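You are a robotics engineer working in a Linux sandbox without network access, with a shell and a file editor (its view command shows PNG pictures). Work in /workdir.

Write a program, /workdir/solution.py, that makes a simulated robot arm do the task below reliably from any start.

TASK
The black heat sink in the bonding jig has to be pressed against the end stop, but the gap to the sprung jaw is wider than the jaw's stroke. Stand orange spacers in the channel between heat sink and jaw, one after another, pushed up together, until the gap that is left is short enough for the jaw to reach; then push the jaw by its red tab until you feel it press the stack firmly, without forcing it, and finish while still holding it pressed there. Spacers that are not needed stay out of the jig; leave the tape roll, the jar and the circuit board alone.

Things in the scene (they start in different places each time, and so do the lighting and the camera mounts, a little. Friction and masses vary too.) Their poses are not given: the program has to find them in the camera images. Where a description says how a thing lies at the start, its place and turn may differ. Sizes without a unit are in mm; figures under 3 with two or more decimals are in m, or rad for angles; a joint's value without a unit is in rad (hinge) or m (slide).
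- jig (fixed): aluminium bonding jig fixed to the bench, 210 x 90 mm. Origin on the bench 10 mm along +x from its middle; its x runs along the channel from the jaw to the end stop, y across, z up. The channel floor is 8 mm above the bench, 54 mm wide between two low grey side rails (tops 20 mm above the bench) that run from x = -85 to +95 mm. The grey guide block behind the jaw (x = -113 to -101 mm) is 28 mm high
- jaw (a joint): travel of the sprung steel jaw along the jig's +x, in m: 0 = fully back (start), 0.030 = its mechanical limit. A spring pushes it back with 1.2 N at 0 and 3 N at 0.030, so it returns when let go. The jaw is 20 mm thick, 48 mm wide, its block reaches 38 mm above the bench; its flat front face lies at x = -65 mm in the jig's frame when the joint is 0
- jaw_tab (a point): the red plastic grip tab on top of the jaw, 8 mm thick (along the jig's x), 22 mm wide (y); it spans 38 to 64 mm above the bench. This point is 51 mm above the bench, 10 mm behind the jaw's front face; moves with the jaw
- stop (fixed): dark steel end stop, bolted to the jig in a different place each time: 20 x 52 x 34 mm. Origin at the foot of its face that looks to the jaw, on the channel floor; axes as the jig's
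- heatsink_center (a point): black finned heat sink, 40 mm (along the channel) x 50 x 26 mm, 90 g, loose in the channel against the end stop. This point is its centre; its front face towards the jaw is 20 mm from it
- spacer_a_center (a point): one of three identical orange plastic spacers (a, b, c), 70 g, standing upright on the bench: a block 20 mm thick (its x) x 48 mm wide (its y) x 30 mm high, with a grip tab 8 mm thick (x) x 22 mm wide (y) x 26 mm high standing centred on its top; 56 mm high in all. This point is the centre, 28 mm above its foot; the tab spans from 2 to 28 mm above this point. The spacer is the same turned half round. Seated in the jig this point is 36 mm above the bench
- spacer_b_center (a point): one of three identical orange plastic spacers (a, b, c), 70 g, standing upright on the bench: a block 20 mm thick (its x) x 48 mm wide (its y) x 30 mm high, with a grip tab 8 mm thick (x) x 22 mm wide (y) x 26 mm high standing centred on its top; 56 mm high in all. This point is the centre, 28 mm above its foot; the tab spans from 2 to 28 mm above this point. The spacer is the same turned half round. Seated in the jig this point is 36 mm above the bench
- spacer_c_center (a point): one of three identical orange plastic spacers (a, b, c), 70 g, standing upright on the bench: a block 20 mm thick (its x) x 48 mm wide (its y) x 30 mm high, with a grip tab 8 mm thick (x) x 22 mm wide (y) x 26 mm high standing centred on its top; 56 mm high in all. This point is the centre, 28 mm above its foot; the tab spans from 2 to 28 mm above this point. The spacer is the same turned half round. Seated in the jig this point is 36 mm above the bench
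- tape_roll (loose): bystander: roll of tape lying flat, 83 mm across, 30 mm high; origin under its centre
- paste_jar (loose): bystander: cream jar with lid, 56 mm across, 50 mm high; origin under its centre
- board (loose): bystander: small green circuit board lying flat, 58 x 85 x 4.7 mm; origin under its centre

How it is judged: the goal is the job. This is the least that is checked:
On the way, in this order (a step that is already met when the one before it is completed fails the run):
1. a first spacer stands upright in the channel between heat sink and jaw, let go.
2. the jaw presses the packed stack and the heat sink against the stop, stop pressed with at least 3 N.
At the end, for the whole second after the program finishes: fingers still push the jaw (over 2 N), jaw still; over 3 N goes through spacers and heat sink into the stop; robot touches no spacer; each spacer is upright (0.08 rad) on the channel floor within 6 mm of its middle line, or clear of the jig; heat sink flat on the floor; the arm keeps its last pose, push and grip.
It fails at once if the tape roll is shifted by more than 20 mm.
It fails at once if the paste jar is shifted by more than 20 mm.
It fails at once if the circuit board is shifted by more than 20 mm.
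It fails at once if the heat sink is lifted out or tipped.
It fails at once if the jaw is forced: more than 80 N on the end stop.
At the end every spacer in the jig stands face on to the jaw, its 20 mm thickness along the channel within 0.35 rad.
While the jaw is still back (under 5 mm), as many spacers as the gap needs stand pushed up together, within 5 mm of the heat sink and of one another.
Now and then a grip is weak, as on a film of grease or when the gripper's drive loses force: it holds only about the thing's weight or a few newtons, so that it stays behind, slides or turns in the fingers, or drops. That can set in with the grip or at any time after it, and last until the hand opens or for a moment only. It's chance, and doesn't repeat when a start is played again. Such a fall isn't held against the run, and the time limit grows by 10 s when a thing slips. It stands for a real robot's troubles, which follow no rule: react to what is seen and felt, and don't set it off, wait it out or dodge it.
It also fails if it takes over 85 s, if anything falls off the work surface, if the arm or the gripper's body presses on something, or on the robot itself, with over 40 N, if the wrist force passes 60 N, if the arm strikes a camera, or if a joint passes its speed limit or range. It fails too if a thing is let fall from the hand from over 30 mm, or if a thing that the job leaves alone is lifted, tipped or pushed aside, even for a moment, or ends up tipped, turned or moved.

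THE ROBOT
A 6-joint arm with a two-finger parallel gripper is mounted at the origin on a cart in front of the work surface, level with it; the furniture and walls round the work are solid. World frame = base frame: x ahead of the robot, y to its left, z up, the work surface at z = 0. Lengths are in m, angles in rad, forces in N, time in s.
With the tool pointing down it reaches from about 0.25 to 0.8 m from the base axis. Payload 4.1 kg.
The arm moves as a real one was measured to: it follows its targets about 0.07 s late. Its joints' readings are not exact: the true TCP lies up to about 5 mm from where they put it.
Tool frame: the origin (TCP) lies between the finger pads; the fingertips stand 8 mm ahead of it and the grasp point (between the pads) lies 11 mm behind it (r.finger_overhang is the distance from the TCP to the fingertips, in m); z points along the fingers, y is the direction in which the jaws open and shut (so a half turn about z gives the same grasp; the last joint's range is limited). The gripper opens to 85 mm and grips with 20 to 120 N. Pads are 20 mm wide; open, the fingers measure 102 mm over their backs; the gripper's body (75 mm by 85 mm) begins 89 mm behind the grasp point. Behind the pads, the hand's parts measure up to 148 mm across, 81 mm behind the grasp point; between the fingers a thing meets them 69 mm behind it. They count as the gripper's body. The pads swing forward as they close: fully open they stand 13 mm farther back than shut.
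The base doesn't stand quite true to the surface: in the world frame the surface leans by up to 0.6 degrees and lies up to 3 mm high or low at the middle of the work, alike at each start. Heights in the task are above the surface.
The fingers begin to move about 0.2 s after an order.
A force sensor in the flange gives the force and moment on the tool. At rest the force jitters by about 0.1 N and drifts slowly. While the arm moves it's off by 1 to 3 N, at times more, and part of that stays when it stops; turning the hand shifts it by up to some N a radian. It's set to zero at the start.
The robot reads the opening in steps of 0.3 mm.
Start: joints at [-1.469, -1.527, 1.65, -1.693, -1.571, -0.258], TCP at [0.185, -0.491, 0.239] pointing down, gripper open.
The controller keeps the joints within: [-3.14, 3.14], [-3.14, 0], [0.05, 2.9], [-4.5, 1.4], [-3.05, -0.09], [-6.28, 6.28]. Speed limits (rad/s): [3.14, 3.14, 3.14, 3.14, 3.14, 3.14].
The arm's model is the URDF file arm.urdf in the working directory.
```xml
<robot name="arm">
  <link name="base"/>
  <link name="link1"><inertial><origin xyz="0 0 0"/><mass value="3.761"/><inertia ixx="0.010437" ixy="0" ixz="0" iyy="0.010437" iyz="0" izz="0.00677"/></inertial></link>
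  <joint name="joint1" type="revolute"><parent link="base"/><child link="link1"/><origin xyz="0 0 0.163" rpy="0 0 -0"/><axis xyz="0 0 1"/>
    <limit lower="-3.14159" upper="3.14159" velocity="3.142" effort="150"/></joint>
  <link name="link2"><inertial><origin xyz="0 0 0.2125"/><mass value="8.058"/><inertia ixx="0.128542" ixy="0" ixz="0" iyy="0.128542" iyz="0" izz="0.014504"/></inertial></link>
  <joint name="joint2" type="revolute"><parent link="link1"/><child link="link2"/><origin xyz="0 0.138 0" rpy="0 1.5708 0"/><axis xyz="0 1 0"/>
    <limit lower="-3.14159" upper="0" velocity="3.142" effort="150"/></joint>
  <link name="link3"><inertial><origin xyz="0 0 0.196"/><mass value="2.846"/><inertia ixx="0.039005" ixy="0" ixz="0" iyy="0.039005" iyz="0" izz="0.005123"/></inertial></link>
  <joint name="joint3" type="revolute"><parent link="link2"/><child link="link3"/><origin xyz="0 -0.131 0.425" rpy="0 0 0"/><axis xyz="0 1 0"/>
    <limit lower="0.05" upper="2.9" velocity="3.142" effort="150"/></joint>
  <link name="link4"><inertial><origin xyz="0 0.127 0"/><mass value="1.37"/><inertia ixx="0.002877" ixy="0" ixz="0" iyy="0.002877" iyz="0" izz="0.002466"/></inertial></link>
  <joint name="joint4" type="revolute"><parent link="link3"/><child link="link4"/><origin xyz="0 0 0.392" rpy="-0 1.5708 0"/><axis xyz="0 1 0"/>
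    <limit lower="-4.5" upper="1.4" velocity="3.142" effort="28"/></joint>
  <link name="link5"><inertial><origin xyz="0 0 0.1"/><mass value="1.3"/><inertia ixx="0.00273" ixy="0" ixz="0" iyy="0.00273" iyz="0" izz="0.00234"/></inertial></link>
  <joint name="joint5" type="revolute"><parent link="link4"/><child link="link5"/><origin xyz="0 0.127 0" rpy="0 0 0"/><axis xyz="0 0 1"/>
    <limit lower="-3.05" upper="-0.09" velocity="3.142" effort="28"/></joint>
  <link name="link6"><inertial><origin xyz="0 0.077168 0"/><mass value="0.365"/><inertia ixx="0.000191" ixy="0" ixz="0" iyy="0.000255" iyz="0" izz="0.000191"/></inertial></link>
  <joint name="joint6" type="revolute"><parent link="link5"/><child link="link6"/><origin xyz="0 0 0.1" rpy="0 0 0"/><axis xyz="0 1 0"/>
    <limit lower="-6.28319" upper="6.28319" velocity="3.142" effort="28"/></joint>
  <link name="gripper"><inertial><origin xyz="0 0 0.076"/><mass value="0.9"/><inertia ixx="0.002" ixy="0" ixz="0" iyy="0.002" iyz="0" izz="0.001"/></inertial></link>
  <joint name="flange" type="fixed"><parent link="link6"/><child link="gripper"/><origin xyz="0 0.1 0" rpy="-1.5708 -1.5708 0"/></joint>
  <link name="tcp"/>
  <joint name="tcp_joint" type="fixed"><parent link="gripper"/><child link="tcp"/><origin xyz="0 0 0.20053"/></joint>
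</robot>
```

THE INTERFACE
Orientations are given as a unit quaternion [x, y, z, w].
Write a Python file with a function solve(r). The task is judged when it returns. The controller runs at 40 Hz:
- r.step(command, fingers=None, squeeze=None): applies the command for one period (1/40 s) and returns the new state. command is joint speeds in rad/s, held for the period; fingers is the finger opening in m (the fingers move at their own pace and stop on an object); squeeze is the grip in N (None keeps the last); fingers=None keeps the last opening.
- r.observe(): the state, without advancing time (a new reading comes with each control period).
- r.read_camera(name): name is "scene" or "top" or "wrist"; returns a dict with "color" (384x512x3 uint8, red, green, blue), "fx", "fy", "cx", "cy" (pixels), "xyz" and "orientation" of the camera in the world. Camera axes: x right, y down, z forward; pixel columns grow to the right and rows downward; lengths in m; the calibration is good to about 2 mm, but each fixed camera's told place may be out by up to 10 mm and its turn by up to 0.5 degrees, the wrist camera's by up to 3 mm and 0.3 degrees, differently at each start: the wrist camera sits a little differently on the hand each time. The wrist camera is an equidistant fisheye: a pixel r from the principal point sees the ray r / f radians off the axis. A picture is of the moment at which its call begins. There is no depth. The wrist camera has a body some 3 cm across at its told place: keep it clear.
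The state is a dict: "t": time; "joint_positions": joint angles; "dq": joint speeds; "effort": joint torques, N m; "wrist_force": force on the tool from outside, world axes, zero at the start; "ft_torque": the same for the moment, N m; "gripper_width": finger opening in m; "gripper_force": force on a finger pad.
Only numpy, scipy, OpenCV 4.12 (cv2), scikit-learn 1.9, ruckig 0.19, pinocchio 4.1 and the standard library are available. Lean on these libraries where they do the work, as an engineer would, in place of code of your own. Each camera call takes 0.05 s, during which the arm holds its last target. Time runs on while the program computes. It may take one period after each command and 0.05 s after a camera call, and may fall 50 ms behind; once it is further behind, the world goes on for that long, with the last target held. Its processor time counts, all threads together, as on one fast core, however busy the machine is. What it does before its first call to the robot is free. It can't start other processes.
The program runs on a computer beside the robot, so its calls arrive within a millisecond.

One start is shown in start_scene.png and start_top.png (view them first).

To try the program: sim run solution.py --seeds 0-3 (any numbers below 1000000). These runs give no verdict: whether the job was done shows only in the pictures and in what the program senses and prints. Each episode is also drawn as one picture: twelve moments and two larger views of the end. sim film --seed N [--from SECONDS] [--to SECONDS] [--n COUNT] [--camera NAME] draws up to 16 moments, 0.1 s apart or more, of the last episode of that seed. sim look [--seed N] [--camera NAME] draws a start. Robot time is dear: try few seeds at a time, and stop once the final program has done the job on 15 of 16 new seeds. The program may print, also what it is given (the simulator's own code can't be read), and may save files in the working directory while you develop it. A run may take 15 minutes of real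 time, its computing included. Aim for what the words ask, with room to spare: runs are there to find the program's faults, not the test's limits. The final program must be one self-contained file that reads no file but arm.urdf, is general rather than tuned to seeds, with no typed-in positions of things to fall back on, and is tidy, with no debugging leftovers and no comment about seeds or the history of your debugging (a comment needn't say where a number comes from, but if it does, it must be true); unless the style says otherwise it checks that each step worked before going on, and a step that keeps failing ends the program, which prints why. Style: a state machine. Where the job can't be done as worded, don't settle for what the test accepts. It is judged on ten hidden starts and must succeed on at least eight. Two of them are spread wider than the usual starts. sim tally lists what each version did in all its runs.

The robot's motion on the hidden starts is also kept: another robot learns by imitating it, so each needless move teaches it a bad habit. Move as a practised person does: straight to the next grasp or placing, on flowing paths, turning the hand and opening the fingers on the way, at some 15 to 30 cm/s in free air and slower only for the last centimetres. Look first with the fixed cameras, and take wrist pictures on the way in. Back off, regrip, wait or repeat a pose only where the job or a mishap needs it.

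View /workdir/start_scene.png

View /workdir/start_top.png

```bash
cd /workdir; ls -la; sim --help; cat arm.urdf | head -5; nproc; python -V
```

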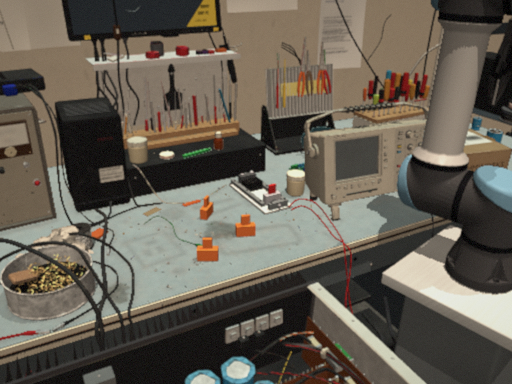

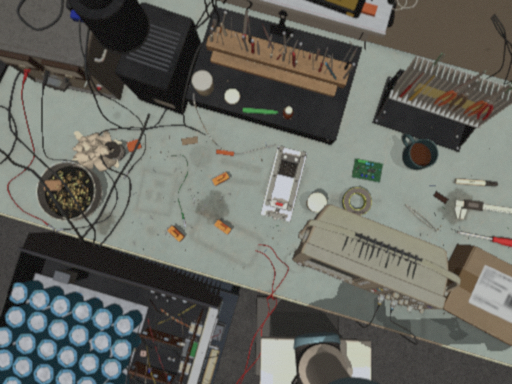

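```text
total 684
drwxr-xr-x  3 agent agent   4096 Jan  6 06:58 .
drwxr-xr-x 23 root  root    4096 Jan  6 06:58 ..
-rw-r--r--  1 agent agent   2854 Jan  1  1970 arm.urdf
drwxr-xr-x  2 agent agent   4096 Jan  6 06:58 pics
-rw-r--r--  1 agent agent 342040 Jan  1  1970 start_scene.png
-rw-r--r--  1 agent agent 337822 Jan  1  1970 start_top.png
usage: sim [-h] {run,look,film,tally} ...

positional arguments:
  {run,look,film,tally}

options:
  -h, --help            show this help message and exit
<robot name="arm">
  <link name="base"/>
  <link name="link1"><inertial><origin xyz="0 0 0"/><mass value="3.761"/><inertia ixx="0.010437" ixy="0" ixz="0" iyy="0.010437" iyz="0" izz="0.00677"/></inertial></link>
  <joint name="joint1" type="revolute"><parent link="base"/><child link="link1"/><origin xyz="0 0 0.163" rpy="0 0 -0"/><axis xyz="0 0 1"/>
    <limit lower="-3.14159" upper="3.14159" velocity="3.142" effort="150"/></joint>
4
Python 3.13.15
```

```bash
cd /workdir; for c in run look film tally; do sim $c --help; done; ls pics; for s in 1 2 3; do sim look --seed $s; done; sim look --seed 1 --camera wrist
```

```text
usage: sim run [-h] [--seeds SEEDS] [--film] program

positional arguments:
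  program

options:
  -h, --help     show this help message and exit
  --seeds SEEDS
  --film
usage: sim look [-h] [--seed SEED] [--camera CAMERA]

options:
  -h, --help       show this help message and exit
  --seed SEED
  --camera CAMERA
usage: sim film [-h] [--seed SEED] [--from START] [--to STOP] [--n N]
                [--camera CAMERA]

options:
  -h, --help       show this help message and exit
  --seed SEED
  --from START
  --to STOP
  --n N
  --camera CAMERA
usage: sim tally [-h] [program]

positional arguments:
  program

options:
  -h, --help  show this help message and exit
picture: /workdir/pics/look_1.png
picture: /workdir/pics/look_2.png
picture: /workdir/pics/look_3.png
picture: /workdir/pics/look_4.png
```

View /workdir/pics/look_1.png

View /workdir/pics/look_2.png

View /workdir/pics/look_4.png

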